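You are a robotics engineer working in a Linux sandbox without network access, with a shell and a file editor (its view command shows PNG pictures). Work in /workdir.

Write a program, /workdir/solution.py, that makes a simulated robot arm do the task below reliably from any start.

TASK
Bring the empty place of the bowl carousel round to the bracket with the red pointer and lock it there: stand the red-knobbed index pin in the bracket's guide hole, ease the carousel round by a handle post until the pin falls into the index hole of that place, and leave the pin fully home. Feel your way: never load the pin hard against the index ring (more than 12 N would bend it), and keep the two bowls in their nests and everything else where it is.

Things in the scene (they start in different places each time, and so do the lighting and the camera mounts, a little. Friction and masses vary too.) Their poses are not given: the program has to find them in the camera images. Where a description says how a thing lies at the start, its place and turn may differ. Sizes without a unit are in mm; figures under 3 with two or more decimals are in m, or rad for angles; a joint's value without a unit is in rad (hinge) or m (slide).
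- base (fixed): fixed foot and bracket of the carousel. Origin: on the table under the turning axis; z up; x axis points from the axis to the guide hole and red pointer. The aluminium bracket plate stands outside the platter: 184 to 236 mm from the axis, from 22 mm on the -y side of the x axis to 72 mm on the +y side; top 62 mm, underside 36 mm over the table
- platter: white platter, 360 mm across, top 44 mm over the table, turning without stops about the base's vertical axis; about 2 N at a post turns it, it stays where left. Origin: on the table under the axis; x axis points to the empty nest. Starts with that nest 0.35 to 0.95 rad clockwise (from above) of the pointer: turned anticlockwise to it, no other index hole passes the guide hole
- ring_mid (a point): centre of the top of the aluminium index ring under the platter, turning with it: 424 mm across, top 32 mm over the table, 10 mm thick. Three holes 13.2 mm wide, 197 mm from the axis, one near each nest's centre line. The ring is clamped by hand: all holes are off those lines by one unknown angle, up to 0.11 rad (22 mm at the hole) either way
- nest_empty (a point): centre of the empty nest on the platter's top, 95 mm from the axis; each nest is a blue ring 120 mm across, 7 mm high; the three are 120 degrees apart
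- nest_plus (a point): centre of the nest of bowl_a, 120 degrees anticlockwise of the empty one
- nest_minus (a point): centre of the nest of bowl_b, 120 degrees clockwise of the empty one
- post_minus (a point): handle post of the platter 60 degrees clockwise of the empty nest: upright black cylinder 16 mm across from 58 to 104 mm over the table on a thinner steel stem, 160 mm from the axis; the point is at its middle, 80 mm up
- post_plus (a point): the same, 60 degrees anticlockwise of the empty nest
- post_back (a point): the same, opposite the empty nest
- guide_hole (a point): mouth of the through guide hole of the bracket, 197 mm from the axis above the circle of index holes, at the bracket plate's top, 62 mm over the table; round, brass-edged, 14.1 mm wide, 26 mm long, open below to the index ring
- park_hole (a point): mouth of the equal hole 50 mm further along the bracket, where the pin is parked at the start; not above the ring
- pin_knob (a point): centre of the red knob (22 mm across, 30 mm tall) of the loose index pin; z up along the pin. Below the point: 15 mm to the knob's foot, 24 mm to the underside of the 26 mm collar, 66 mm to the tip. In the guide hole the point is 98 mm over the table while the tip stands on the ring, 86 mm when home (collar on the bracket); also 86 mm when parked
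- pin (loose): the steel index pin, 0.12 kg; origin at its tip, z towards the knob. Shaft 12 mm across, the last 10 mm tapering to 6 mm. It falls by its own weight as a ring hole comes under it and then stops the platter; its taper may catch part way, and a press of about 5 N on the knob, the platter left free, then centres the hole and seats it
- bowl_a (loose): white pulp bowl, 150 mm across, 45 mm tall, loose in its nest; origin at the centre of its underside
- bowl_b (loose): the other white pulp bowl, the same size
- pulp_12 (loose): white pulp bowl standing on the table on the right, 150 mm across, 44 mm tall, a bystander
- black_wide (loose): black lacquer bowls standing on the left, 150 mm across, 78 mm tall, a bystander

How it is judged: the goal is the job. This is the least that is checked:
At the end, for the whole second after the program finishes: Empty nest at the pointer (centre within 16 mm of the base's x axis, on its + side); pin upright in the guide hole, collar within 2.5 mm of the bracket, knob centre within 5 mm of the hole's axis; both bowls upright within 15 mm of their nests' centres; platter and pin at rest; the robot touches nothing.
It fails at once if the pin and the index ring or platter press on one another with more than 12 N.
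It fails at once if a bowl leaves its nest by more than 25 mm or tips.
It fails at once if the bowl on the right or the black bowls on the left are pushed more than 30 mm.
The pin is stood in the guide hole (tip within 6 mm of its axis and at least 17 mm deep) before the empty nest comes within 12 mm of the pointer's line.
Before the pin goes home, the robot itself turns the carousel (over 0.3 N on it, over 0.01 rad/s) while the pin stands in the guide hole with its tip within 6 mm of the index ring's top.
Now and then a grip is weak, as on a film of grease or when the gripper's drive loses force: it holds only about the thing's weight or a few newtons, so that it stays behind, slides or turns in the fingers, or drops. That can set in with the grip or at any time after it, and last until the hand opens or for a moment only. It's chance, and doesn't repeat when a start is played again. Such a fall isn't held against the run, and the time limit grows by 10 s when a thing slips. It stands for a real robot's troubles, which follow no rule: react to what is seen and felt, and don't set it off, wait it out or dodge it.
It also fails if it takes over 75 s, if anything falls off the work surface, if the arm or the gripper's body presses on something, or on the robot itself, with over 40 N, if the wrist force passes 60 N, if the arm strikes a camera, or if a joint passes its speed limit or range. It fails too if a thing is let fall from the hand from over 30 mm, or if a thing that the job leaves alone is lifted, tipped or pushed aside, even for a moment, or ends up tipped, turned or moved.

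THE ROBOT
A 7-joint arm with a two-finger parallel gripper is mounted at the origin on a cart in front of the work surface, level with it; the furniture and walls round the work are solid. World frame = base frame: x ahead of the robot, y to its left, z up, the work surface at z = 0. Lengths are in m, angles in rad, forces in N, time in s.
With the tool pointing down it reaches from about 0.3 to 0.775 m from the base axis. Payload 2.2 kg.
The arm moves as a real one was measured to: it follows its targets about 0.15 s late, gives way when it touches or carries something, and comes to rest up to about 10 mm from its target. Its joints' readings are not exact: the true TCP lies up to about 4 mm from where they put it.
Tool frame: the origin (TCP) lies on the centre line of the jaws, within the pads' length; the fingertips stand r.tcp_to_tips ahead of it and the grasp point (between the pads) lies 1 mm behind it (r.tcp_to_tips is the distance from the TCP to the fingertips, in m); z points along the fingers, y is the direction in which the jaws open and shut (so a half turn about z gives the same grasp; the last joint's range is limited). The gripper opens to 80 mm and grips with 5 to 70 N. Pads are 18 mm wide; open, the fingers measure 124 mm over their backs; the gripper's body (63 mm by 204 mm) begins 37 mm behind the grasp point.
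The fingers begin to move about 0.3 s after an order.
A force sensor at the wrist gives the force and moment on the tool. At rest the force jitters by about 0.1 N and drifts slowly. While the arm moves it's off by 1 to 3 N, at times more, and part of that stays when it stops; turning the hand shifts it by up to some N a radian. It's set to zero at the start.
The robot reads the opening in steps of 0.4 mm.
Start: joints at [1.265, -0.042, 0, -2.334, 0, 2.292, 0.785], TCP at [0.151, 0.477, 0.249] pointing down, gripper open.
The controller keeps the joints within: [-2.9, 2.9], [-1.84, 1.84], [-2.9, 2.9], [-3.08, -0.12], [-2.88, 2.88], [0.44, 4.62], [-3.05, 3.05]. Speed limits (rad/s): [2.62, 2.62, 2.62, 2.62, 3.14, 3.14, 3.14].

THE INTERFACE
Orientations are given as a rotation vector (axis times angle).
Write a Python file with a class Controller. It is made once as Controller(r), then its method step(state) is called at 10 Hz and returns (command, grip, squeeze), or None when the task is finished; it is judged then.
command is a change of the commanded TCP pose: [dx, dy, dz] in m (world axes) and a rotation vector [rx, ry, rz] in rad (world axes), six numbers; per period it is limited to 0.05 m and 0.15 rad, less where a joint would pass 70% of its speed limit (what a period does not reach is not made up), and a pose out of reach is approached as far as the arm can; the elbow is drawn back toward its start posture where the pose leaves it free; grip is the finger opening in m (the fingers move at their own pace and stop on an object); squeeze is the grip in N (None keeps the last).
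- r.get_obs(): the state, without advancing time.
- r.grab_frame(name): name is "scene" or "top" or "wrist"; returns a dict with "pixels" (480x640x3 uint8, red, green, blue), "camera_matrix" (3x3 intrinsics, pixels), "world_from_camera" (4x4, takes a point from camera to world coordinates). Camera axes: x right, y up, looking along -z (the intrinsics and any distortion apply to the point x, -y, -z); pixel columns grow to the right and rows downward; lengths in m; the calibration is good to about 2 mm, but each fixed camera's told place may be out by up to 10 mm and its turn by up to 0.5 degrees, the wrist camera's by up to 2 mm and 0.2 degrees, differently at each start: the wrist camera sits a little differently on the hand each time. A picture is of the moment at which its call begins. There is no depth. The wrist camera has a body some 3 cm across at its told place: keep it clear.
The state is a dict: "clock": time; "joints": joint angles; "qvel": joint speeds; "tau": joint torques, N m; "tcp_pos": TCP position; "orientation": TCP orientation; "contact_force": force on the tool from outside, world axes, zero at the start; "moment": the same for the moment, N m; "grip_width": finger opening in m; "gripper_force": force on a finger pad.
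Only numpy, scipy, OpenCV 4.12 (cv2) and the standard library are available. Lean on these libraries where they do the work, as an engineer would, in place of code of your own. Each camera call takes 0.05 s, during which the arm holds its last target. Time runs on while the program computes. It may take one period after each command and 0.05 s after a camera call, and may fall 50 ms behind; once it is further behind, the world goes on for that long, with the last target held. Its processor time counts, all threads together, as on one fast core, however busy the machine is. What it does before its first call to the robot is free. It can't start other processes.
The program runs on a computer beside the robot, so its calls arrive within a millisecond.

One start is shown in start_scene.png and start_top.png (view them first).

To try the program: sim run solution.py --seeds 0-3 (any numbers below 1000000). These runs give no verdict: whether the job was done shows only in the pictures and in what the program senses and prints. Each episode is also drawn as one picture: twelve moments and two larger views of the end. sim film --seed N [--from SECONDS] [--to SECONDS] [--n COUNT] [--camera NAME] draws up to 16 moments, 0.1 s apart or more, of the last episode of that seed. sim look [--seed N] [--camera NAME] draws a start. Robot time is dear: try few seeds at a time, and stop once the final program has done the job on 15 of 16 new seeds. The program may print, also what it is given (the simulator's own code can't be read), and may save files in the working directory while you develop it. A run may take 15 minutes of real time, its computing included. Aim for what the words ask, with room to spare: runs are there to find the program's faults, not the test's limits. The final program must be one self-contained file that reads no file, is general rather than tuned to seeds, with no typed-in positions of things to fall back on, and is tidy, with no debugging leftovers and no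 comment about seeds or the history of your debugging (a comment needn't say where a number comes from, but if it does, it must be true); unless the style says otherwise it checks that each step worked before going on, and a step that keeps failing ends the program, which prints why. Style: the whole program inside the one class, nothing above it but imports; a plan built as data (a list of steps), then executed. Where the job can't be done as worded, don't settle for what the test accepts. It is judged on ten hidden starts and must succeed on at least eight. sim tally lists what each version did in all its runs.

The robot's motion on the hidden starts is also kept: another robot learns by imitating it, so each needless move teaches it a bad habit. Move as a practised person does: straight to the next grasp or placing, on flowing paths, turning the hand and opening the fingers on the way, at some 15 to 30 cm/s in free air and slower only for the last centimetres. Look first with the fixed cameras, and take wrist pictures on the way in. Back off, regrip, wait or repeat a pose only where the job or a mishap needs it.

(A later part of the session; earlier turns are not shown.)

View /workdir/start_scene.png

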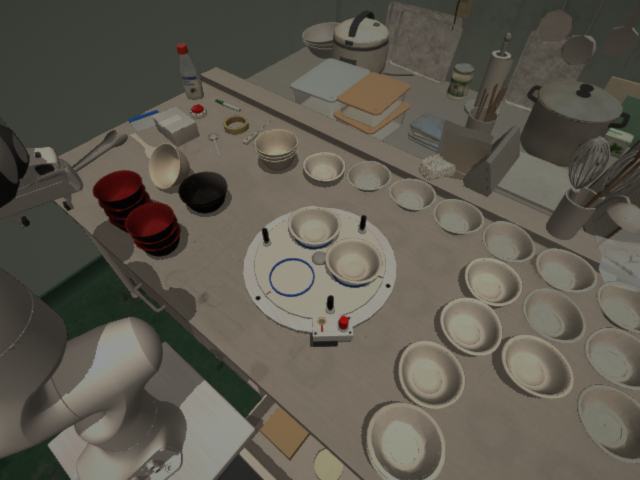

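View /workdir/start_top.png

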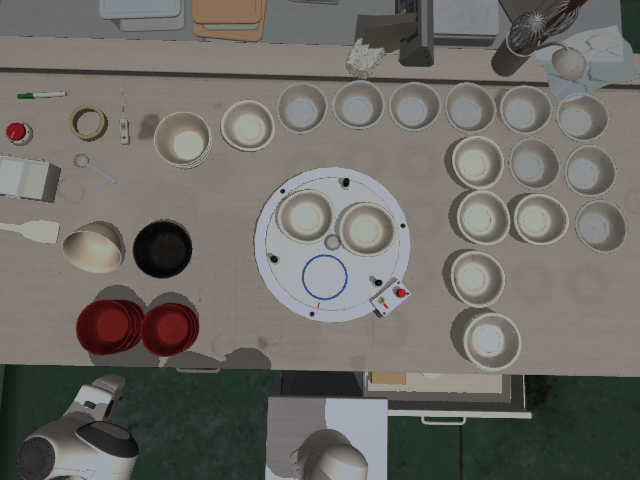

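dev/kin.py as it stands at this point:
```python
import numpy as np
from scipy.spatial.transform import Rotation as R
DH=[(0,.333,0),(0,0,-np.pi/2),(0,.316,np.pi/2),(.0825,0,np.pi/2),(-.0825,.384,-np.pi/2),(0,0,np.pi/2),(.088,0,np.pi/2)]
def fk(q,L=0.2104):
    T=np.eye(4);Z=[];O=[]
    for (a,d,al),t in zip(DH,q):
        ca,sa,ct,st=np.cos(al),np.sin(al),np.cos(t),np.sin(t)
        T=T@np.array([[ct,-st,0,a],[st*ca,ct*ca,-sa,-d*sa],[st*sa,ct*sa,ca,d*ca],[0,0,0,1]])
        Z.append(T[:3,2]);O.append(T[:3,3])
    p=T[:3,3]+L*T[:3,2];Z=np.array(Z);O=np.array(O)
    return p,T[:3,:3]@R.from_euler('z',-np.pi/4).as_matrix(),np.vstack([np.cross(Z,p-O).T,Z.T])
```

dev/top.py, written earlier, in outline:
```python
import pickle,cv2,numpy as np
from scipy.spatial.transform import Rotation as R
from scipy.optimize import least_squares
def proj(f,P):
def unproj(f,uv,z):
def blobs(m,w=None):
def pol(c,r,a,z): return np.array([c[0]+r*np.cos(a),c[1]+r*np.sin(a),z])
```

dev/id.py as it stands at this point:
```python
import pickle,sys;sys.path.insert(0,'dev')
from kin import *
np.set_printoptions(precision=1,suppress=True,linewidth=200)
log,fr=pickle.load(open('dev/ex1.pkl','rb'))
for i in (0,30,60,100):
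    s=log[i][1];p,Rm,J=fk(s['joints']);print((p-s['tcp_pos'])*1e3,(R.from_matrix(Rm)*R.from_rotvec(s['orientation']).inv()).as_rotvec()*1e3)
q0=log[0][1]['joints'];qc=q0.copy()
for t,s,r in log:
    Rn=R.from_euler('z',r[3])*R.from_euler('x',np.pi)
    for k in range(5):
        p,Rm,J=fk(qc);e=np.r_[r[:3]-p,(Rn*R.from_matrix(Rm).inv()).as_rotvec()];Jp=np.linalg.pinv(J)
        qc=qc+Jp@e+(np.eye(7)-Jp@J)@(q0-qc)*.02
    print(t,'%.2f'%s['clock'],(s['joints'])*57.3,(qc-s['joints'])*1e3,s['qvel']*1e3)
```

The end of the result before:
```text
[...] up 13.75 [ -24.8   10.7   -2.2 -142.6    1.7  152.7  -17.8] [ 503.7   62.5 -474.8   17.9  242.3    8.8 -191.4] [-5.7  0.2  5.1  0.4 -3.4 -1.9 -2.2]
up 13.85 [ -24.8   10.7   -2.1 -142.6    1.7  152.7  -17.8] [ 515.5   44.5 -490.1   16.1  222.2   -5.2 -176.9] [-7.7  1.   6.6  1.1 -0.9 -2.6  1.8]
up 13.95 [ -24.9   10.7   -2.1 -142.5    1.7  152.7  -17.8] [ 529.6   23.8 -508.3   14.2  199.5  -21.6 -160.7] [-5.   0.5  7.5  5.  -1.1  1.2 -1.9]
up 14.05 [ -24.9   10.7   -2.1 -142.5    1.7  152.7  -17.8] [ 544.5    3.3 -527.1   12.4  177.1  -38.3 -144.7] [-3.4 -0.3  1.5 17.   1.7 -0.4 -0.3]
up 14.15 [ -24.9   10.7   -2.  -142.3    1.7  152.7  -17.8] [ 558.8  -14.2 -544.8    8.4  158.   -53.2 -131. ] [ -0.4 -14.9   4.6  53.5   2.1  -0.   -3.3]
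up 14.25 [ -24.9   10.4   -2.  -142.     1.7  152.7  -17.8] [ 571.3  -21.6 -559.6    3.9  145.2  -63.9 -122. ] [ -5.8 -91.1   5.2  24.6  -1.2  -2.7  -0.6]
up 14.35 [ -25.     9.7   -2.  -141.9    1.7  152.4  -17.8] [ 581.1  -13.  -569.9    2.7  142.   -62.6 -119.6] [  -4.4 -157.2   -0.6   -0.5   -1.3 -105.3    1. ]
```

```bash
cd /workdir; sed -i 's/L=0.2104/L=0.2112/' dev/kin.py; cat > dev/id.py <<'E'
import pickle,sys;sys.path.insert(0,'dev')
from kin import *
np.set_printoptions(precision=1,suppress=True,linewidth=200)
log,fr=pickle.load(open('dev/ex1.pkl','rb'))
for (t,s,_),(_,_,r) in zip(log[27:],log[26:]):
    Rn=R.from_euler('z',r[3])*R.from_euler('x',np.pi);qc=s['joints'].copy()
    for k in range(5):
        p,Rm,J=fk(qc);e=np.r_[r[:3]-p,(Rn*R.from_matrix(Rm).inv()).as_rotvec()]
        qc=qc+np.linalg.pinv(J)@e
    print(t,'%.2f'%s['clock'],(qc-s['joints'])*1e3,(s['qvel']*1e3).round().astype(int),s['tau'].round(2).tolist())
E
python3 dev/id.py
```

```text
go 3.35 [-11.8  75.2   3.2  27.2  90.1  39.2 -86.8] [-241  275  188   74  293  131 -267] [-1.42, -20.58, 0.23, 19.39, 1.29, 3.28, -0.37]
go 3.50 [-14.1  56.4   8.9  21.3  70.6  33.7 -69.9] [-225  215  179   50  178   99 -173] [-0.78, -22.56, -0.1, 19.47, 1.22, 3.33, -0.35]
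go 3.60 [-16.4  52.6  11.5  18.6  68.8  34.9 -68.9] [-243  170  215   33  168  111 -163] [-1.26, -22.64, -0.56, 19.03, 1.24, 3.29, -0.37]
go 3.75 [-14.6  38.7  11.9  15.7  53.3  29.2 -55. ] [-204  118  175   20   86   77  -94] [-0.8, -24.02, -0.71, 19.14, 1.21, 3.33, -0.35]
go 3.85 [-14.3  34.3  11.9  14.1  48.9  28.  -51.2] [-208   82  196    8   59   72  -68] [-1.14, -24.07, -0.87, 18.81, 1.21, 3.3, -0.36]
hold 4.00 [-11.5  24.6   9.8  13.1  37.3  22.  -40.6] [-169   39  155    3   11   38  -19] [-0.89, -24.87, -0.95, 18.9, 1.2, 3.32, -0.36]
hold 4.10 [-10.1  20.7   8.5  12.5  32.   19.7 -36.2] [-171   13  168    6   -1   18    2] [-1.08, -24.95, -0.88, 18.76, 1.04, 3.31, -0.36]
hold 4.20 [ -9.   19.1   6.9  11.7  26.5  19.  -32.2] [-179    4  178    9    1    8    1] [-1.13, -25.17, -0.92, 18.66, 0.8, 3.3, -0.31]
hold 4.30 [ -7.8  17.6   5.3  10.7  20.9  18.8 -28.2] [-183   -1  177    9   -3    7    2] [-1.12, -25.47, -0.87, 18.6, 0.57, 3.3, -0.28]
hold 4.40 [ -6.6  16.2   3.8   9.9  15.4  18.7 -24.3] [-178   -2  173    5    2    6    0] [-1.08, -25.8, -0.8, 18.62, 0.36, 3.29, -0.25]
hold 4.55 [ -4.9  14.3   2.    9.    8.1  18.5 -19.1] [-130    1  123    8   -2    2    1] [-0.98, -26.22, -0.72, 18.63, 0.15, 3.3, -0.23]
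hold 4.65 [ -4.1  13.4   1.1   8.5   4.3  18.4 -16.4] [-133   -2  133    6   -1    2    0] [-1.12, -26.42, -0.61, 18.61, -0.03, 3.3, -0.2]
hold 4.75 [ -3.3  12.4  -0.1   7.9   0.1  18.3 -13.4] [-150   -2  145    2    1    7   -2] [-1.15, -26.66, -0.65, 18.61, -0.2, 3.3, -0.16]
hold 4.85 [ -2.5  11.4  -1.2   7.4  -4.2  18.1 -10.2] [-148    1  151    6    3    0   -1] [-1.12, -26.91, -0.61, 18.6, -0.38, 3.3, -0.14]
hold 4.95 [-1.6 10.5 -2.2  6.9 -8.5 17.9 -7.2] [-149    1  147    3   -1    6   -1] [-1.08, -27.14, -0.54, 18.6, -0.56, 3.3, -0.11]
side 5.10 [ -0.5   9.3  -3.4   6.2 -13.5  17.8  -3. ] [-108    3  108    0  -11    4    1] [-1.0, -27.43, -0.48, 18.6, -0.63, 3.3, -0.07]
side 5.20 [  3.    2.4  -3.7   0.6 -19.4  17.5   6. ] [-111   -1  113    4  -28   -5    4] [-0.92, -27.74, -0.22, 18.49, -0.65, 3.27, 0.03]
side 5.30 [ 10.4 -14.5  -4.2 -12.9 -30.9  16.4  26.2] [-104    2  129   -1  -47    1   -3] [-0.5, -28.59, 0.14, 18.07, -0.69, 3.18, 0.28]
side 5.40 [ 18.2 -37.9  -5.4 -31.5 -43.6  14.2  49.9] [-65  -5 141  -1 -90   0 103] [-0.14, -29.97, 0.48, 17.14, -0.74, 2.96, 0.43]
side 5.55 [ 17.2 -57.   -7.5 -45.4 -47.8  10.9  55.5] [  -3  -93  112  -80 -105   -1  174] [-1.28, -30.37, -0.46, 17.02, -0.63, 2.82, 0.38]
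side 5.65 [ 19.  -69.8  -6.1 -54.  -53.8   6.6  65.2] [  -7 -174  123 -149 -142    1  230] [-0.7, -30.3, 0.38, 16.97, -0.67, 2.61, 0.4]
side 5.75 [ 16.2 -71.1  -4.  -53.3 -53.4   2.1  65.2] [  -7 -245  156 -198 -156    0  267] [-0.89, -29.36, 0.37, 17.17, -0.62, 2.45, 0.38]
side 5.85 [  9.8 -61.4  -3.1 -44.6 -48.3  -1.4  56.3] [ -15 -258  157 -197 -138    0  248] [-1.44, -28.04, 0.04, 17.33, -0.56, 2.29, 0.35]
side 6.00 [ -0.4 -33.8  -4.7 -23.2 -36.1  -2.8  34.4] [ -42 -167   87 -125  -62    0  105] [-1.96, -26.27, -0.26, 17.58, -0.5, 2.26, 0.33]
side 6.10 [ -2.2 -21.6  -4.5 -13.8 -31.5  -2.8  27.6] [-79 -80  75 -68 -32   1  39] [-1.34, -26.11, 0.49, 17.54, -0.55, 2.27, 0.35]
side 6.20 [ -2.  -16.9  -3.7  -9.9 -29.6  -2.8  25.9] [-92 -15  82 -11  -6   0   1] [-1.05, -26.34, 0.74, 17.53, -0.58, 2.34, 0.36]
side 6.30 [ -1.6 -16.6  -3.2  -9.3 -29.4  -2.8  25.8] [-88  -1  80  -1   0   2   2] [-0.94, -26.52, 0.83, 17.47, -0.6, 2.35, 0.37]
side 6.40 [ -1.5 -16.7  -3.2  -9.3 -29.4  -2.8  25.8] [-83  -4  82  -1   0  -2   1] [-1.01, -26.58, 0.77, 17.48, -0.6, 2.36, 0.37]
side 6.50 [ -1.7 -16.6  -3.3  -9.3 -29.3  -2.8  25.6] [-77  -1  81   0   0   2   1] [-1.06, -26.63, 0.72, 17.48, -0.59, 2.35, 0.37]
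side 6.60 [ -1.7 -16.6  -3.3  -9.3 -29.3  -2.8  25.5] [-75  -1  79   0  -1   2  -2] [-1.07, -26.67, 0.72, 17.49, -0.59, 2.35, 0.37]
side 6.70 [ -1.7 -16.7  -3.3  -9.3 -29.3  -2.8  25.5] [-74   1  72  -1  -2   2   1] [-1.06, -26.72, 0.74, 17.49, -0.59, 2.36, 0.37]
slow 6.85 [ -1.6 -16.6  -3.2  -9.3 -29.3  -2.8  25.5] [-54  -1  52   1   2   2   0] [-1.02, -26.77, 0.74, 17.5, -0.6, 2.36, 0.36]
slow 6.95 [ -2.2 -14.5  -3.7  -6.6 -28.5  -3.4  23.7] [-55   0  56   0   1   0   1] [-1.12, -26.79, 0.72, 17.61, -0.59, 2.38, 0.36]
slow 7.05 [ -2.6 -12.3  -4.   -3.8 -27.7  -4.1  21.9] [-67   2  59   2   2  -1   0] [-1.16, -26.8, 0.67, 17.92, -0.58, 2.44, 0.33]
slow 7.15 [ -2.6 -10.2  -4.   -1.1 -26.9  -4.7  20.2] [-71  -2  57  -1  -1  -1   0] [-1.09, -26.81, 0.73, 18.24, -0.58, 2.48, 0.27]
slow 7.25 [ -2.5  -8.1  -3.8   1.7 -26.3  -5.4  18.5] [-68   3  57   0  -2   0  -2] [-1.03, -26.82, 0.77, 18.56, -0.57, 2.54, 0.24]
slow 7.35 [ -2.5  -6.   -3.7   4.4 -25.6  -6.   16.8] [-66  -2  50   0   1   2  -3] [-1.05, -26.83, 0.76, 18.87, -0.57, 2.59, 0.21]
slow 7.45 [ -2.6  -3.8  -3.7   6.7 -25.   -6.7  15.2] [-60   0  51  11   0   0   0] [-1.06, -26.69, 0.75, 18.93, -0.56, 2.57, 0.18]
slow 7.55 [ -2.6  -1.7  -3.7   8.2 -24.4  -7.4  13.6] [-61   1  49  15   0   1   1] [-1.06, -26.48, 0.75, 18.87, -0.56, 2.52, 0.15]
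slow 7.65 [ -2.7   0.4  -3.7   9.6 -23.9  -8.   12. ] [-60  -2  49  16   2   0   1] [-1.06, -26.29, 0.75, 18.86, -0.56, 2.47, 0.12]
slow 7.75 [ -2.7   2.5  -3.7  11.  -23.4  -8.7  10.5] [-55   2  44  11   0   3   0] [-1.06, -26.13, 0.76, 18.88, -0.55, 2.44, 0.08]
slow 7.85 [ -2.7   4.6  -3.6  12.5 -22.9  -9.4   9. ] [-55   3  48  14   1  -1   2] [-1.07, -25.96, 0.76, 18.92, -0.56, 2.41, 0.06]
slow 7.95 [ -2.8   6.7  -3.6  14.1 -22.5 -10.1   7.5] [-57   2  42  13   2   0  -1] [-1.06, -25.78, 0.76, 18.94, -0.55, 2.37, 0.02]
slow 8.05 [ -2.8   8.8  -3.6  15.6 -22.1 -10.8   6.1] [-51   0  40  11  -1   2   1] [-1.06, -25.6, 0.77, 18.96, -0.56, 2.34, -0.01]
slow 8.15 [ -2.9  10.9  -3.6  17.1 -21.7 -11.5   4.7] [-48   0  39  13  -1   1   0] [-1.06, -25.41, 0.76, 18.98, -0.56, 2.3, -0.04]
slow 8.25 [ -2.9  13.   -3.6  18.6 -21.4 -12.1   3.3] [-50  -2  37  10   3   0   0] [-1.07, -25.24, 0.77, 19.0, -0.57, 2.27, -0.07]
back 8.35 [ -2.9  15.1  -3.6  20.1 -21.  -12.9   1.9] [-50  -2  41  14   0   1   2] [-1.06, -25.06, 0.76, 19.02, -0.57, 2.23, -0.09]
back 8.45 [ -4.   20.   -4.5  21.5 -19.9 -10.6  -2.1] [-50   1  35  11  -1   0   2] [-1.16, -24.74, 0.67, 18.96, -0.56, 2.2, -0.13]
back 8.55 [ -7.1  32.6  -7.3  27.4 -16.5  -4.7 -12.8] [-52  14  25  13  -1   2   0] [-1.47, -24.2, 0.38, 18.97, -0.55, 2.3, -0.26]
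back 8.65 [-10.3  47.   -9.9  35.1 -11.5   3.2 -27.2] [-76  68   4  41   0  -1 -36] [-1.72, -23.93, 0.15, 19.03, -0.48, 2.56, -0.4]
back 8.75 [-12.2  57.6 -10.7  40.8  -5.5  11.9 -37.3] [-116  141    1   88   -1    0 -107] [-1.56, -24.23, 0.04, 19.0, -0.32, 2.9, -0.39]
back 8.85 [-12.6  61.8  -9.5  42.5   0.3  20.2 -42. ] [-138  196    2  126    1    1 -138] [-1.24, -24.99, 0.11, 18.9, -0.11, 3.24, -0.38]
back 8.95 [-12.1  59.1  -6.9  39.9   5.   25.7 -42.4] [-135  221   -2  144    1   37 -140] [-0.97, -25.92, 0.26, 18.7, 0.1, 3.35, -0.37]
back 9.05 [-10.5  50.   -3.7  34.2   7.8  25.2 -38.9] [-110  213    1  136   -2   58 -122] [-0.76, -26.95, 0.51, 18.56, 0.25, 3.31, -0.36]
back 9.15 [ -7.3  35.3  -0.3  25.2   8.2  21.5 -31.6] [-78 173  -2 109   1  42 -85] [-0.56, -27.95, 0.91, 18.51, 0.33, 3.31, -0.36]
back 9.25 [ -4.4  21.6   2.   16.2   7.3  18.6 -24.7] [-50  97  19  67   0  16 -34] [-0.49, -28.57, 1.07, 18.46, 0.33, 3.31, -0.35]
back 9.35 [ -4.   15.6   1.9  11.6   6.4  18.2 -22.5] [-33  25  40  27  -1  -2   0] [-0.83, -28.49, 0.73, 18.42, 0.3, 3.27, -0.35]
back 9.45 [ -4.6  15.    0.9  10.4   5.4  18.2 -21.8] [-27   0  41   5   1   4  -2] [-1.23, -28.21, 0.39, 18.34, 0.3, 3.22, -0.32]
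back 9.55 [ -4.8  14.9   0.3  10.1   4.5  18.2 -21.1] [-32   3  32  -1   0  -4   0] [-1.24, -28.25, 0.39, 18.4, 0.25, 3.24, -0.33]
back 9.65 [ -4.6  14.8   0.2  10.1   3.5  18.2 -20.5] [-35   2  33   1  -1  -1  -3] [-1.12, -28.28, 0.51, 18.4, 0.19, 3.24, -0.34]
press 9.80 [ -4.1  14.8   0.1  10.1   2.2  18.3 -19.5] [-28  -2  30  -4   0   3   1] [-1.04, -28.29, 0.58, 18.41, 0.15, 3.24, -0.33]
press 9.90 [ -4.1  17.3   0.1  10.    2.1  20.9 -19.4] [-27   1  27  -2   1   3   3] [-1.09, -28.17, 0.57, 18.33, 0.13, 3.24, -0.32]
press 10.00 [ -4.1  19.8   0.1  10.    1.9  23.4 -19.3] [-30  -3  30   3   0  -2   0] [-1.12, -27.76, 0.56, 18.08, 0.11, 3.25, -0.32]
press 10.10 [ -4.1  21.9   0.    9.9   1.6  26.  -19.1] [-32   8  31  -1  -2   0   1] [-1.11, -27.56, 0.56, 17.96, 0.09, 3.29, -0.32]
press 10.20 [ -4.   22.8   0.    9.9   1.3  27.6 -18.9] [-32  21  29   2  -1  15   0] [-1.09, -27.63, 0.58, 17.92, 0.07, 3.3, -0.32]
press 10.30 [ -4.   22.6  -0.    9.8   1.   27.8 -18.6] [-29  30  31  -2   1  28   0] [-1.09, -27.81, 0.59, 17.94, 0.06, 3.3, -0.31]
press 10.40 [ -4.   22.1  -0.    9.8   0.7  27.6 -18.4] [-28  30  29   1   2  30  -1] [-1.1, -27.95, 0.6, 17.95, 0.04, 3.3, -0.31]
press 10.50 [ -3.9  21.8  -0.1   9.8   0.4  27.3 -18.2] [-25  29  27  -1  -4  24   0] [-1.1, -28.02, 0.59, 17.92, 0.02, 3.3, -0.31]
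press 10.60 [ -3.9  21.8  -0.1   9.8   0.1  27.3 -18. ] [-24  25  28   0   1  26   4] [-1.1, -28.03, 0.6, 17.86, 0.01, 3.3, -0.31]
press 10.70 [ -3.9  21.9  -0.2   9.8  -0.2  27.4 -17.7] [-26  25  26   1   1  25   0] [-1.11, -28.05, 0.61, 17.81, -0.01, 3.3, -0.31]
press 10.80 [ -3.9  22.   -0.2   9.8  -0.5  27.6 -17.5] [-24  27  25   1  -2  22  -1] [-1.1, -28.09, 0.62, 17.76, -0.02, 3.29, -0.3]
press 10.90 [ -3.8  22.1  -0.2   9.8  -0.8  27.6 -17.3] [-24  23  24  -2   1  27  -1] [-1.1, -28.13, 0.62, 17.73, -0.04, 3.3, -0.3]
press 11.00 [ -3.8  22.1  -0.3   9.8  -1.1  27.6 -17.1] [-25  24  25   0  -1  27   1] [-1.1, -28.18, 0.64, 17.69, -0.06, 3.3, -0.3]
press 11.10 [ -3.8  22.1  -0.3   9.9  -1.4  27.6 -16.9] [-23  25  23   4   5  24   3] [-1.1, -28.23, 0.64, 17.66, -0.07, 3.3, -0.3]
press 11.20 [ -3.8  22.1  -0.4   9.9  -1.7  27.6 -16.7] [-19  24  18   0   0  22  -1] [-1.1, -28.27, 0.65, 17.62, -0.08, 3.3, -0.29]
press 11.30 [ -3.7  22.2  -0.4  10.   -1.9  27.6 -16.5] [-22  27  21  -1   0  27   0] [-1.1, -28.31, 0.65, 17.58, -0.1, 3.29, -0.29]
press 11.40 [ -3.7  22.2  -0.5  10.   -2.2  27.7 -16.3] [-20  24  17  -1   1  27  -1] [-1.1, -28.35, 0.66, 17.55, -0.12, 3.29, -0.29]
press 11.50 [ -3.7  22.2  -0.5  10.1  -2.4  27.6 -16.2] [-19  24  18   2   2  27  -1] [-1.1, -28.39, 0.66, 17.52, -0.13, 3.3, -0.29]
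press 11.60 [ -3.6  22.3  -0.5  10.2  -2.7  27.6 -16. ] [-16  26  18  -1   1  27   3] [-1.1, -28.43, 0.67, 17.49, -0.15, 3.31, -0.29]
press 11.70 [ -3.6  22.4  -0.6  10.3  -2.9  27.6 -15.8] [-17  23  16   0   0  25  -2] [-1.1, -28.47, 0.67, 17.45, -0.16, 3.3, -0.28]
press 11.80 [ -3.6  22.4  -0.6  10.4  -3.2  27.6 -15.7] [-15  27  16  -2   4  26  -1] [-1.1, -28.51, 0.68, 17.42, -0.18, 3.3, -0.28]
press 11.90 [ -3.6  22.5  -0.7  10.5  -3.4  27.6 -15.5] [-19  26  16   2   2  26   2] [-1.11, -28.55, 0.69, 17.39, -0.19, 3.3, -0.28]
press 12.00 [ -3.5  22.6  -0.7  10.6  -3.6  27.5 -15.4] [-15  25  16   3  -1  25  -3] [-1.11, -28.59, 0.7, 17.37, -0.21, 3.29, -0.28]
press 12.10 [ -3.5  22.7  -0.8  10.7  -3.8  27.5 -15.2] [-17  27  12   2   1  27  -2] [-1.1, -28.63, 0.7, 17.34, -0.23, 3.3, -0.28]
press 12.20 [ -3.5  22.8  -0.8  10.9  -4.   27.5 -15.1] [-14  26  14   0  -3  28  -2] [-1.11, -28.66, 0.71, 17.3, -0.24, 3.3, -0.27]
press 12.30 [ -3.4  24.5  -0.9  10.9  -4.2  27.6 -15. ] [-11   2  10  -1  -2  10  -1] [-1.12, -28.08, 0.71, 16.96, -0.25, 3.25, -0.28]
press 12.40 [ -3.3  27.   -0.9  11.1  -4.4  29.5 -14.8] [-15   1  11  -1  -3   9   2] [-1.1, -27.58, 0.72, 16.64, -0.26, 3.18, -0.27]
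press 12.50 [ -3.3  29.4  -0.9  11.2  -4.5  30.9 -14.7] [-15   4  13   0   0  12   0] [-1.1, -27.14, 0.75, 16.35, -0.28, 3.13, -0.27]
press 12.60 [ -3.2  31.9  -0.9  11.4  -4.7  32.3 -14.6] [-14   1  11   2  -1   6  -3] [-1.11, -26.71, 0.75, 16.08, -0.29, 3.09, -0.27]
press 12.70 [ -3.2  34.4  -0.9  11.6  -4.8  34.1 -14.5] [-13   4  14   2   2   9   1] [-1.09, -26.26, 0.78, 15.8, -0.3, 3.05, -0.27]
press 12.80 [ -3.1  36.7  -0.9  11.7  -5.   35.5 -14.4] [-9  2 14  1 -3 15 -1] [-1.09, -25.92, 0.79, 15.58, -0.32, 3.01, -0.27]
press 12.90 [ -3.   39.3  -1.   11.9  -5.1  37.5 -14.3] [-10   1  11   2  -1  -2   1] [-1.1, -25.46, 0.79, 15.34, -0.33, 3.05, -0.27]
press 13.00 [ -3.   41.9  -1.   12.1  -5.3  39.8 -14.2] [-12   2   9  -1   1   6  -1] [-1.09, -25.04, 0.8, 15.09, -0.34, 3.01, -0.27]
press 13.10 [ -2.8  41.9  -1.1  12.1  -5.7  39.6 -13.9] [-10  -1   9   0   0   3  -1] [-1.1, -24.75, 0.81, 14.93, -0.37, 3.02, -0.26]
press 13.20 [ -2.7  41.9  -1.2  12.1  -6.1  39.6 -13.5] [-10   4  12   0  -1  -2  -4] [-1.08, -24.75, 0.82, 14.93, -0.38, 3.02, -0.26]
press 13.30 [ -2.6  41.9  -1.4  12.1  -6.5  39.5 -13.2] [-14   0   8   3   1   0   2] [-1.08, -24.74, 0.83, 14.94, -0.4, 3.01, -0.26]
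press 13.40 [ -2.5  41.9  -1.5  12.1  -6.9  39.5 -13. ] [-7  0  6  1  0  1 -1] [-1.07, -24.75, 0.84, 14.93, -0.42, 3.02, -0.26]
press 13.50 [ -2.3  41.8  -1.6  12.1  -7.3  39.5 -12.7] [-6 -1  9 -2 -2  1 -1] [-1.07, -24.75, 0.84, 14.93, -0.43, 3.02, -0.26]
up 13.65 [ -2.2  41.8  -1.8  12.1  -7.8  39.4 -12.4] [-7 -5  5  0 -2 -3  0] [-1.06, -24.74, 0.86, 14.93, -0.45, 3.02, -0.26]
up 13.75 [ -2.   37.2  -2.   11.8  -8.5  35.1 -11.8] [-6  0  5  0 -3 -2 -2] [-1.06, -24.99, 0.87, 15.06, -0.46, 3.01, -0.25]
up 13.85 [ -1.6  25.1  -2.6  11.  -10.1  23.8 -10.7] [-8  1  7  1 -1 -3  2] [-1.05, -26.13, 0.87, 15.68, -0.49, 3.02, -0.25]
up 13.95 [ -1.2   8.1  -3.4   9.8 -12.1   7.6  -9.3] [-5  0  7  5 -1  1 -2] [-1.05, -28.26, 0.87, 16.76, -0.52, 2.97, -0.24]
up 14.05 [ -0.8 -11.1  -4.3   8.5 -14.1 -11.   -7.8] [-3  0  2 17  2  0  0] [-1.08, -30.93, 0.84, 18.04, -0.56, 2.89, -0.23]
up 14.15 [ -0.4 -29.8  -5.2   4.9 -16.1 -29.9  -6.4] [  0 -15   5  53   2   0  -3] [-1.11, -32.99, 0.79, 18.26, -0.59, 2.44, -0.21]
up 14.25 [ -0.1 -41.   -5.8   0.7 -17.7 -46.4  -5.2] [ -6 -91   5  25  -1  -3  -1] [-1.12, -33.12, 0.78, 17.98, -0.62, 1.7, -0.21]
up 14.35 [ -0.1 -39.6  -6.   -0.1 -18.9 -52.8  -4.4] [  -4 -157   -1   -1   -1 -105    1] [-1.11, -32.23, 0.79, 18.0, -0.64, 1.61, -0.2]
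```

```bash
cd /workdir; cat > dev/cal.py <<'E'
import pickle,sys;sys.path.insert(0,'dev')
from top import *
log,fr=pickle.load(open('dev/ex1.pkl','rb'))
C=np.array([.5707,-.0546]);th=-2.527;ex=np.array([np.cos(th),np.sin(th)]);ey=np.array([-ex[1],ex[0]])
def cen(pts):
    m=cv2.moments(cv2.convexHull(np.float32(pts)));return np.array([m['m10'],m['m01']])/m['m00'],m['m00']
a=np.linspace(0,2*np.pi,24,endpoint=False)
def cyl(p,r,h): return np.vstack([p+np.c_[r*np.cos(a),r*np.sin(a),0*a+s*h/2] for s in(-1,1)])
F={'knob':(np.r_[C+.215*ex+.05*ey,.086],.011,.03),'ptr':(np.r_[C+.217*ex,.062],.001,0),'ring':(np.r_[C+.197*ex,.062],.010,0),'hole':(pol(C,.197,-3.03,.032),.0066,0),'post':(pol(C,.16,-3.0437+np.pi/3,.081),.008,.046)}
obs={k:[] for k in F}
for j,(o,f) in enumerate(fr[8:-2]):
    p=cv2.GaussianBlur(f['pixels'].astype(np.float32),(0,0),.7);r,g,b=p[...,0],p[...,1],p[...,2]
    red=(r-np.maximum(g,b))/(r+10)>.4; br=((g-b)/(g+10)>.25)&~red; gray=p.mean(2)
    for k,m in (('knob',red),('ptr',red),('ring',br),('hole',gray<28),('post',gray<28)):
        uv=proj(f,F[k][0])[0]
        B=[(np.linalg.norm(c-uv),a_,c,l==i) for a_,c,l,i in blobs(m) if a_>30]
        if not B: continue
        d,a_,c,m=min(B,key=lambda x:x[0])
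        if d>35: continue
        if k=='ring': c,a_=cen(np.argwhere(m)[:,::-1])
        obs[k].append((f,c,a_,o['clock']))
X={}
for k in F:
    ob=obs[k][:-2] if k in('knob','post') else obs[k]
    s=least_squares(lambda x:np.concatenate([cen(proj(f,cyl(x,*F[k][1:])))[0]-c for f,c,_,_ in ob]),F[k][0],diff_step=1e-3,loss='soft_l1')
    X[k]=s.x
    print(k,s.x,(s.x-F[k][0])*1e3,'\n',s.fun.round(1),'\n',np.array([A/cen(proj(f,cyl(s.x,*F[k][1:])))[1] for f,c,A,_ in ob]).round(2),[round(t,2) for *_,t in ob])
for k in X: d=X[k]-X['ring'];print(k,np.array([d[:2]@ex+.197,d[:2]@ey,d[2]+.062])*1e3)
f=fr[-5][1];print(f['pixels'][255:275:2,250][:,:])
E
python3 dev/cal.py
cat > dev/arm.py <<'E'
import pickle,sys;sys.path.insert(0,'dev')
from kin import *
from scipy.optimize import least_squares
np.set_printoptions(precision=3,suppress=True,linewidth=200)
log,fr=pickle.load(open('dev/ex1.pkl','rb'))
t=np.array([s['clock'] for _,s,_ in log]);Q=np.array([s['joints'] for _,s,_ in log]);QC=[]
for (_,s,r) in log:
    Rn=R.from_euler('z',r[3])*R.from_euler('x',np.pi);qc=s['joints'].copy()
    for k in range(5):
        p,Rm,J=fk(qc);qc=qc+np.linalg.pinv(J)@np.r_[r[:3]-p,(Rn*R.from_matrix(Rm).inv()).as_rotvec()]
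    QC.append(qc)
QC=np.array(QC);ti=np.r_[t[1:]-.1,t[-1]]
def sim(j,x,i0,i1):
    d,tv,dl,tf,off=x;dt=.005;T=np.arange(t[i0],t[i1],dt);q=Q[i0,j];out=[];
    kn=np.ravel(np.c_[ti,ti+.0999]);kv=np.ravel(np.c_[np.r_[QC[0,j],QC[:-1,j]],QC[:,j]])
    U=np.interp(T-dl,kn,kv);u=U[0]
    for v in U:
        u+=(v-u)*min(1,dt/tf);e=u-q+off;q+=dt/tv*np.sign(e)*max(abs(e)-d,0);out.append(q)
    return np.interp(t[i0:i1],T,out)-Q[i0:i1,j]
for j in (1,3,5,6):
    s=least_squares(lambda x:sim(j,x,41,105)*1e3,[.015,.1,.03,.05,0],bounds=([0,.01,0,.005,-.01],[.05,.5,.3,.3,.01]),x_scale=[.01,.1,.1,.1,.01],diff_step=1e-2)
    print(j+1,s.x,np.std(s.fun))
E
python3 dev/arm.py
```

```text
knob [ 0.4195 -0.2215  0.0849] [-4.391  -2.0584 -1.1439] 
 [13.4  9.3 -1.3  1.  -0.5  0.9 -0.2  0.7 -0.2  0.3  0.   0.1  0.2 -0.1  0.2 -0.3  0.1 -0.5  0.  -0.7 -0.2 -0.8] 
 [0.36 0.9  0.89 0.9  0.91 0.91 0.92 0.92 0.93 0.93 0.93] [2.1, 2.35, 2.6, 2.85, 3.1, 3.35, 3.6, 3.85, 4.4, 4.95, 5.4]
ptr [ 0.3895 -0.1807  0.0631] [-3.864  -0.939   1.0515] 
 [-0.   1.8  0.   1.1  0.   0.7  0.1  0.3  0.1  0.   0.2  0.1  0.2 -0.1  0.1 -0.6  0.1 -0.6  0.  -0.5 -0.  -0.4 -0.6  0.  -0.7  0.2] 
 [25.63 23.37 23.77 23.07 22.41 24.26 24.31 24.97 24.8  24.6  25.38 24.52 24.41] [2.1, 2.35, 2.6, 2.85, 3.1, 3.35, 3.6, 3.85, 4.4, 4.95, 5.4, 5.85, 6.7]
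ring [ 0.4053 -0.1693  0.0629] [-4.4152 -1.1078  0.9474] 
 [ 0.   1.5  0.   1.   0.1  0.6  0.   0.3  0.1  0.1  0.1  0.   0.2 -0.1  0.3 -0.2  0.1 -0.3  0.1 -0.5  0.1 -0.5 -0.7 -0.2 -0.7  0.1] 
 [1.16 1.14 1.14 1.14 1.15 1.16 1.17 1.17 1.18 1.18 1.18 1.17 1.17] [2.1, 2.35, 2.6, 2.85, 3.1, 3.35, 3.6, 3.85, 4.4, 4.95, 5.4, 5.85, 6.7]
hole [ 0.3697 -0.0775  0.0333] [-5.1857 -1.007   1.3164] 
 [ 0.1  1.3 -0.1  0.5 -0.   0.4 -0.   0.2 -0.   0.1  0.2 -0.1  0.3 -0.1  0.2 -0.2  0.2 -0.2  0.1 -0.3  0.  -0.3 -0.5 -0.1 -0.7 -0.1] 
 [0.93 0.89 0.84 0.84 0.86 0.88 0.88 0.89 0.9  0.9  0.89 0.91 0.93] [2.1, 2.35, 2.6, 2.85, 3.1, 3.35, 3.6, 3.85, 4.4, 4.95, 5.4, 5.85, 6.7]
post [ 0.5028 -0.2029  0.0758] [-1.8751 -2.5604 -5.2356] 
 [29.7  8.6 -0.8 -0.9 -0.6 -0.9  0.1 -0.7  0.6 -0.3  0.5  0.1  0.2  0.3 -0.1  0.3 -0.2  0.2 -0.6  0. ] 
 [0.16 0.9  0.93 0.93 0.94 0.95 0.96 0.97 0.97 0.97] [2.35, 2.6, 2.85, 3.1, 3.35, 3.6, 3.85, 4.4, 4.95, 5.4]
knob [215.5284  50.7906  83.9087]
ptr [216.4523   0.1798  62.1041]
ring [197.   0.  62.]
hole [173.171  -95.4917  32.369 ]
post [136.7712  83.6054  74.817 ]
[[60 62 60]
 [61 57 60]
 [61 60 59]
 [71 66 68]
 [66 67 68]
 [64 65 61]
 [63 61 63]
 [70 67 69]
 [68 64 66]
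 [68 65 64]]
2 [0.016 0.027 0.195 0.005 0.   ] 0.6663011735406681
4 [ 0.01   0.039  0.204  0.005 -0.001] 1.8979043858888975
6 [0.02  0.428 0.    0.005 0.004] 1.5622065957099616
7 [ 0.024  0.099  0.014  0.034 -0.001] 0.8875667891145327
```

```bash
cd /workdir; cat > solution.py <<'E'
import cv2
import numpy as np
from scipy.optimize import least_squares
from scipy.spatial.transform import Rotation


class Controller:
    GUIDE, POINTER, PARK = (0.197, 0.0, 0.062), (0.2165, 0.0, 0.062), (0.2155, 0.0505, 0.086)
    R_NEST, R_POST, R_HOLE = 0.095, 0.160, 0.197
    LINKS = ((0, 0.333, 0), (0, 0, -1), (0, 0.316, 1), (0.0825, 0, 1),
             (-0.0825, 0.384, -1), (0, 0, 1), (0.088, 0, 1))
    STICTION = np.array([2, 15, 2, 9, 21, 18, 20]) * 1e-3
    LAG = 0.27

    def __init__(self, r):
        self.r = r
        self.state = r.get_obs()
        self.now = self.state["clock"]
        self.rest = self.pose()
        self.strokes = []
        self.sent = (self.rest[:3].copy(), Rotation.from_rotvec(self.state["orientation"]))
        self.trail = [(self.now, self.rest.copy())]
        self.push, self.trim, self.trimming = np.zeros(7), np.zeros(6), np.ones(6)
        self.opening, self.squeeze = 0.08, 15.0
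        self.views = []
        self.plan = [("survey", self.survey), ("reach", self.reach_pin), ("grip", self.grip_pin), ("carry", self.carry_pin),
                     ("stand", self.stand_pin), ("post", self.grip_post), ("turn", self.turn), ("seat", self.seat)]
        self.script = self.execute()

    def execute(self):
        for self.doing, action in self.plan:
            yield from action()

    def step(self, state):
        self.state, self.now = state, state["clock"]
        try:
            next(self.script)
        except StopIteration:
            return None
        return self.servo(), self.opening, self.squeeze

    # steps
    def survey(self):
        f = self.r.grab_frame("top")
        red, blue, _, gray = self.colours(f)
        rings = []
        for px in self.blobs(blue > 0.28, 80, 1500):
            xy = self.on_plane(f, px, 0.05)[:, :2]
            fit = least_squares(lambda c: np.linalg.norm(xy - c, axis=1) - 0.058, xy.mean(0))
            rings.append((np.sqrt(np.mean(fit.fun ** 2)) + np.linalg.norm(fit.x - xy.mean(0)), fit.x))
        nest = min(rings, key=lambda x: x[0])[1]
        reds = [(len(px), self.on_plane(f, px.mean(0), 0.087)[0, :2]) for px in self.blobs(red > 0.3, 30, 150)]
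        knob = max((k for k in reds if np.linalg.norm(k[1] - nest) < 0.24), key=lambda k: k[0])[1]
        span = np.linalg.norm(knob - nest)
        inner = np.arccos(np.clip((self.R_NEST ** 2 + span ** 2 - np.hypot(*self.PARK[:2]) ** 2) / (2 * self.R_NEST * span), -1, 1))
        inward = self.bearing(knob - nest) + inner
        x = np.r_[nest + self.R_NEST * self.unit(inward)[:2], inward + np.pi, 0.0, 1.0]
        ground = cv2.morphologyEx(gray, cv2.MORPH_CLOSE, cv2.getStructuringElement(cv2.MORPH_ELLIPSE, (13, 13)))
        spots = np.array([px.mean(0) for px in self.blobs(gray < 0.55 * ground, 7, 120)])

        def marks(x):
            thirds = x[2] + np.arange(3) * 2 * np.pi / 3
            return self.project(f, [np.r_[x[:2], z] + x[4] * radius * self.unit(a + off) for radius, off, z in
                                    ((self.R_POST, np.pi / 3, 0.083), (self.R_HOLE, x[3], 0.032)) for a in thirds])
        for _ in range(3):
            seen = spots[np.linalg.norm(marks(x)[:, None] - spots, axis=2).argmin(1)]
            x = least_squares(lambda x: np.r_[(marks(x) - seen).ravel(), 800 * (x[:2] + x[4] * self.R_NEST * self.unit(x[2])[:2] - nest)],
                              x, loss="cauchy", f_scale=1.0).x
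        self.axis = np.r_[x[:2], 0.0]
        self.heading = self.bearing(knob - x[:2]) - self.bearing(self.PARK)
        self.nest = self.wrap(x[2] - self.heading)
        self.hole = self.nest + x[3]
        self.axis[:2] += knob - self.at(self.PARK)[:2]
        print("survey", self.axis, self.heading, self.nest, self.hole)
        return
        yield

    def reach_pin(self):
        yaw = self.wrap(self.bearing(self.at(self.PARK) - self.at(self.GUIDE)) + np.pi / 2)
        here = self.goal()
        hover = np.r_[self.at(self.PARK) + [0, 0, 0.05], yaw]
        way = hover - here
        T = np.linalg.norm(way[:2]) / 0.28 + 0.6
        self.stroke(way * [1, 1, 0, 1], T, ramp=0.6, bow=np.r_[0.07 * self.unit(self.bearing(here + hover)), 0])
        self.stroke(way * [0, 0, 1, 0], 1.6, delay=T - 1.5)
        self.opening = 0.046
        yield from self.wait(T - 0.75)
        for _ in range(3):
            self.look_at_bracket()
            self.move(np.r_[self.at(self.PARK) + [0, 0, 0.05], yaw], 0.4)
            yield from self.wait(0.2)
        self.move(np.r_[self.at(self.PARK) + [0, 0, -0.004], yaw], 0.9)
        yield from self.wait(0.9)

    def grip_pin(self):
        self.opening = 0.0
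        yield from self.wait(0.3)
        self.trimming[:] = 0
        while self.state["gripper_force"] < 8: yield
        self.picture()
        self.held = self.pose()

    def carry_pin(self):
        self.stroke([0, 0, 0.049, 0], 0.7)
        yield from self.wait(0.7)
        self.picture()
        self.trimming[:] = 1
        self.move(np.r_[self.at(self.GUIDE)[:2], self.goal()[2:]], 0.7)
        yield from self.wait(0.4)
        self.picture()
        yield from self.wait(0.45)
        self.picture()

    def stand_pin(self):
        self.trimming[:] = 0
        self.move(np.r_[self.goal()[:2], self.held[2] + 0.014, self.goal()[3]], 1.0)
        f0 = self.state["contact_force"][2]
        end = self.now + 1.2
        while self.now < end:
            yield
            if self.state["contact_force"][2] - f0 > 4:
                print("blocked"); self.halt(); break
        self.picture()
        self.opening = 0.04
        while self.state["grip_width"] < 0.026: yield

    def post_pose(self, angle, z):
        a = self.heading + angle + np.pi / 3
        return np.r_[self.axis + self.R_POST * self.unit(a) + [0, 0, z], self.wrap(a + np.pi - 1) + 1]

    def grip_post(self):
        self.trimming[:] = 1
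        self.stroke([0, 0, 0.038, 0], 0.5)
        yield from self.wait(0.35)
        over = self.post_pose(self.nest, 0)
        over[2] = self.goal()[2]
        T = 0.5 + np.linalg.norm(over[:3] - self.goal()[:3]) / 0.25
        self.move(over, T)
        yield from self.wait(T - 0.2)
        self.picture()
        self.move(self.post_pose(self.nest, 0.092), 0.6)
        yield from self.wait(0.55)
        self.opening = 0.0
        yield from self.wait(0.2)
        self.trimming[:] = 0
        while self.state["gripper_force"] < 8: yield

    def turn(self):
        angle, rate = self.nest, 0.0
        end = self.nest - self.hole
        self.halt()
        last = self.now
        forces = []
        while True:
            real = self.wrap(self.bearing(self.state["tcp_pos"] - self.axis) - self.heading - np.pi / 3)
            force = -self.state["contact_force"] @ self.unit(self.heading + real + np.pi / 3 + np.pi / 2)
            print("turn %.2f ref %.1f real %.1f f %.2f" % (self.now, (angle - end) * 160, (real - end) * 160, force))
            forces.append(force)
            if angle > end + 0.16 or (real > end - 0.04 and force > np.median(forces) + 3): break
            rate = min(rate + 0.15, 0.7, np.sqrt(0.1 ** 2 + 2 * 1.2 * max(end - 0.04 - angle, 0)))
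            angle += rate * (self.now - last + 1e-9 if self.now > last else 0.1)
            last = self.now
            self.rest = self.post_pose(angle, 0.092)
            yield
        self.move(self.post_pose(real, 0.092), 0.3)
        self.opening = 0.04
        while self.state["grip_width"] < 0.022: yield

    def seat(self):
        self.trimming[:] = 1
        self.stroke([0, 0, 0.055, 0], 0.6)
        yield from self.wait(0.35)
        self.picture("scene"); self.picture("top")
        self.opening = 0.0
        self.move(np.r_[self.at(self.GUIDE)[:2], self.goal()[2], self.wrap(self.heading + np.pi) + 0.3], 1.2)
        yield from self.wait(0.7)
        for _ in range(4):
            self.picture()
            yield from self.wait(0.2)
        self.move(np.r_[self.goal()[:2], self.axis[2] + 0.125, self.goal()[3]], 0.5)
        yield from self.wait(0.5)
        self.trimming[2] = 0
        f0 = self.state["contact_force"][2]
        for _ in range(30):
            f = self.state["contact_force"][2] - f0
            print("press %.2f z %.1f f %.2f" % (self.now, (self.state["tcp_pos"][2] - self.axis[2]) * 1e3, f))
            self.rest[2] -= np.clip((4 - f) * 0.0003, -0.001, 0.001)
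            yield
        self.stroke([0, 0, 0.04, 0], 0.5)
        yield from self.wait(0.8)
        self.picture()

    # seeing
    def picture(self, name="wrist"):
        frame = self.r.grab_frame(name)
        self.state = self.r.get_obs()
        self.now = self.state["clock"]
        return frame

    def look_at_bracket(self):
        f = self.picture()
        red, _, brass, _ = self.colours(f)
        knobs = self.blobs(red > 0.4, 600, 20000)
        if not knobs:
            return
        want = self.project(f, self.at(self.PARK))[0]
        knob = min(knobs, key=lambda px: np.linalg.norm(px.mean(0) - want)).mean(0)
        shift = self.on_plane(f, knob, self.at(self.PARK)[2])[0] - self.at(self.PARK)
        self.views.append((f, self.PARK, (0.011, 0.03), knob))
        for point, mask in ((self.POINTER, red > 0.4), (self.GUIDE, (brass > 0.25) & (red < 0.4))):
            want = self.project(f, self.at(point) + shift)[0]
            found = [self.outline(px)[0] for px in self.blobs(mask, 60, 2500)]
            found = [c for c in found if np.linalg.norm(c - want) < 15]
            if found:
                self.views.append((f, point, (0.002, 0), found[0]))

        def misfit(x):
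            self.axis, self.heading = x[:3], x[3]
            return np.r_[np.concatenate([self.silhouette(f, self.at(p), *size)[0] - c for f, p, size, c in self.views]), x[2] / 0.004, (x[3] - h0) / 0.01]
        h0 = self.heading
        fit = least_squares(misfit, np.r_[self.axis + shift, self.heading], x_scale=0.01, diff_step=None, loss="soft_l1")
        misfit(fit.x)
        print("look", len(self.views), self.at(self.PARK), self.heading, np.abs(fit.fun).max())

    @staticmethod
    def colours(frame):
        image = frame["pixels"].astype(np.float32)
        r, g, b = cv2.split(image)
        return (r - np.maximum(g, b)) / (r + 15), (b - r) / (b + 20), (g - b) / (g + 10), (r + g + b) / 3

    @staticmethod
    def blobs(mask, least, most):
        _, labels, stats, _ = cv2.connectedComponentsWithStats(mask.astype(np.uint8))
        return [np.argwhere(labels[y:y + h, x:x + w] == i)[:, ::-1] + [x, y]
                for i, (x, y, w, h, area) in enumerate(stats) if i and least <= area <= most]

    @staticmethod
    def outline(points):
        points = np.asarray(points, float)
        hull = points[cv2.convexHull(np.float32(points), returnPoints=False).ravel()]
        after = np.roll(hull, -1, axis=0)
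        cross = hull[:, 0] * after[:, 1] - hull[:, 1] * after[:, 0]
        return cross @ (hull + after) / (3 * cross.sum()), abs(cross.sum()) / 2

    def silhouette(self, frame, centre, radius, height):
        rim = radius * self.unit(np.arange(16) * np.pi / 8).T
        return self.outline(self.project(frame, np.vstack([centre + rim + [0, 0, z] for z in (-height / 2, height / 2)])))

    @staticmethod
    def project(frame, points):
        T = frame["world_from_camera"]
        rays = ((np.atleast_2d(points) - T[:3, 3]) @ T[:3, :3] * [1, -1, -1]) @ frame["camera_matrix"].T
        return rays[:, :2] / rays[:, 2:]

    @staticmethod
    def on_plane(frame, pixels, z):
        T, pixels = frame["world_from_camera"], np.atleast_2d(pixels)
        rays = (np.c_[pixels, np.ones(len(pixels))] @ np.linalg.inv(frame["camera_matrix"]).T * [1, -1, -1]) @ T[:3, :3].T
        return T[:3, 3] + rays * (z - T[2, 3]) / rays[:, 2:]

    # geometry
    @staticmethod
    def unit(angle):
        return np.array([np.cos(angle), np.sin(angle), 0 * angle])

    @staticmethod
    def bearing(v):
        return np.arctan2(v[1], v[0])

    @staticmethod
    def wrap(angle):
        return (angle + np.pi) % (2 * np.pi) - np.pi

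    def at(self, point):
        return self.axis + point[0] * self.unit(self.heading) + point[1] * self.unit(self.heading + np.pi / 2) + [0, 0, point[2]]

    # moving
    def pose(self):
        return np.r_[self.state["tcp_pos"], self.bearing(Rotation.from_rotvec(self.state["orientation"]).apply([1, 0, 0]))]

    def goal(self):
        return self.rest + sum(s[0] for s in self.strokes)

    def stroke(self, way, duration, ramp=None, delay=0.0, bow=0.0):
        self.strokes.append((np.array(way, float), self.now + delay - 0.05, duration, min((ramp or duration) / duration, 0.5), bow))

    def move(self, pose, duration):
        self.stroke(pose - self.goal(), duration)

    def halt(self):
        self.rest, self.strokes = self.reference(), []

    def wait(self, seconds):
        end = self.now + seconds - 0.01
        while self.now < end:
            yield

    def reference(self):
        pose = self.rest.copy()
        for way, start, duration, ramp, bow in self.strokes:
            u = np.clip((self.now - start) / duration, 0, 1)
            v = min(u, 1 - u)
            done = (v - ramp / 2 if v > ramp else v / 2 - ramp / (2 * np.pi) * np.sin(np.pi * v / ramp)) / (1 - ramp)
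            done = done if u < 0.5 else 1 - done
            pose += way * done + bow * 4 * done * (1 - done)
        return pose

    def jacobian(self):
        turn, origin, axes, origins = np.eye(3), np.zeros(3), [], []
        for (a, d, twist), q in zip(self.LINKS, self.state["joints"]):
            origin = origin + a * turn[:, 0]
            turn = turn @ Rotation.from_euler("XZ", [twist * np.pi / 2, q]).as_matrix()
            origin = origin + d * turn[:, 2]
            axes.append(turn[:, 2])
            origins.append(origin)
        return np.vstack([np.cross(axes, self.state["tcp_pos"] - np.array(origins)).T, np.transpose(axes)])

    def error(self, pose):
        turn = Rotation.from_euler("ZX", [pose[3], np.pi]) * Rotation.from_rotvec(self.state["orientation"]).inv()
        return np.r_[pose[:3] - self.state["tcp_pos"], turn.as_rotvec()]

    def servo(self):
        pose = self.reference()
        self.trail = self.trail[-8:] + [(self.now, pose)]
        times, poses = zip(*self.trail)
        due = np.array([np.interp(self.now - self.LAG, times, column) for column in np.transpose(poses)])
        J = self.jacobian()
        wanted = self.STICTION * np.clip(np.linalg.pinv(J) @ self.error(pose) / 0.004, -1, 1)
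        self.push += 0.7 * (wanted - self.push)
        if np.linalg.norm(pose[:3] - due[:3]) < 0.02:
            limit = np.repeat([0.005, 0.015], 3)
            self.trim = np.clip(self.trim + 0.15 * self.trimming * self.error(due), -limit, limit)
        extra = J @ self.push + self.trim
        place = pose[:3] + extra[:3]
        turn = Rotation.from_rotvec(extra[3:]) * Rotation.from_euler("ZX", [pose[3], np.pi])
        move, spin = place - self.sent[0], (turn * self.sent[1].inv()).as_rotvec()
        move *= min(1, 0.049 / (np.linalg.norm(move) + 1e-9))
        spin *= min(1, 0.149 / (np.linalg.norm(spin) + 1e-9))
        self.sent = (self.sent[0] + move, Rotation.from_rotvec(spin) * self.sent[1])
        self.due = due
        return np.r_[move, spin]
E
cat > dev/tail.py <<'E'

import pickle, glob, os, traceback
_Base = Controller
class _R:
    def __init__(s, r, owner): s.r=r; s.o=owner; s.tcp_to_tips=r.tcp_to_tips
    def get_obs(s): return s.r.get_obs()
    def grab_frame(s, n):
        o=s.r.get_obs(); f=s.r.grab_frame(n); s.o._fr.append((n,getattr(s.o,'doing',''),o,f)); return f
class Controller(_Base):
    def __init__(s, r):
        s._fr=[]; s._log=[]; s._r=r
        np.set_printoptions(precision=4,suppress=True,linewidth=200)
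        s._k=len(glob.glob('/workdir/dev/logs/*.pkl'))
        open('/workdir/dev/logs/%03d.pkl'%s._k,'wb').close()
        print('log',s._k)
        super().__init__(_R(r,s))
    def _save(s):
        pickle.dump((s._log,s._fr,dict(axis=getattr(s,'axis',0),heading=getattr(s,'heading',0))),open('/workdir/dev/logs/%03d.pkl'%s._k,'wb'))
    def step(s, st):
        try: out=super().step(st)
        except Exception:
            traceback.print_exc(); print(traceback.format_exc()); out=None
        if out is None:
            for n in ('wrist','scene','top'): s._fr.append((n,'end',st,s._r.grab_frame(n)))
            s._save(); return None
        t,p=zip(*s.trail); due=np.array([np.interp(s.now-s.LAG,t,c) for c in np.transpose(p)])
        s._log.append(dict(doing=s.doing,st=s.state,ref=s.trail[-1][1],err=s.error(due),push=s.push.copy(),trim=s.trim.copy(),sent=s.sent[0].copy(),opening=s.opening))
        if len(s._log)%25==0: pickle.dump((s._log,[],{}),open('/workdir/dev/logs/%03d.pkl'%s._k,'wb'))
        return out
E
mkdir -p dev/logs
cat > dev/go.sh <<'E'
cd /workdir; cat solution.py dev/tail.py > dev/run.py; sim run dev/run.py --seeds $1
E
cat > dev/show.py <<'E'
import pickle,sys,numpy as np,cv2
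np.set_printoptions(precision=1,suppress=True,linewidth=220,formatter={'float':lambda x:'%6.1f'%x})
log,fr,_=pickle.load(open('/workdir/dev/logs/%03d.pkl'%int(sys.argv[1]),'rb'))
t0,t1=(float(sys.argv[2]),float(sys.argv[3])) if len(sys.argv)>3 else (0,0)
for l in log:
    s=l['st']
    if t0<=s['clock']<=t1: print('%-6s %5.2f'%(l['doing'][:6],s['clock']),s['tcp_pos']*1e3,'e',l['err']*1e3,'c',(l['sent']-l['ref'][:3])*1e3,'F',s['contact_force'],'%.1f %.1f'%(s['grip_width']*1e3,s['gripper_force']))
ims=[]
for n,d,o,f in fr:
    if n!='wrist' or not t0<=o['clock']<=t1: continue
    im=np.ascontiguousarray((255*(f['pixels'][...,::-1]/255.)**.6).astype(np.uint8));cv2.putText(im,'%s %.2f'%(d,o['clock']),(5,25),0,.8,(0,255,0),2);ims.append(cv2.resize(im,(480,360),interpolation=cv2.INTER_AREA))
if ims:
    while len(ims)%4: ims.append(ims[0]*0)
    cv2.imwrite('/workdir/dev/a.png',np.vstack([np.hstack(ims[i:i+4]) for i in range(0,len(ims),4)]))
E
bash dev/go.sh 0; python3 dev/show.py 0 2 99
```

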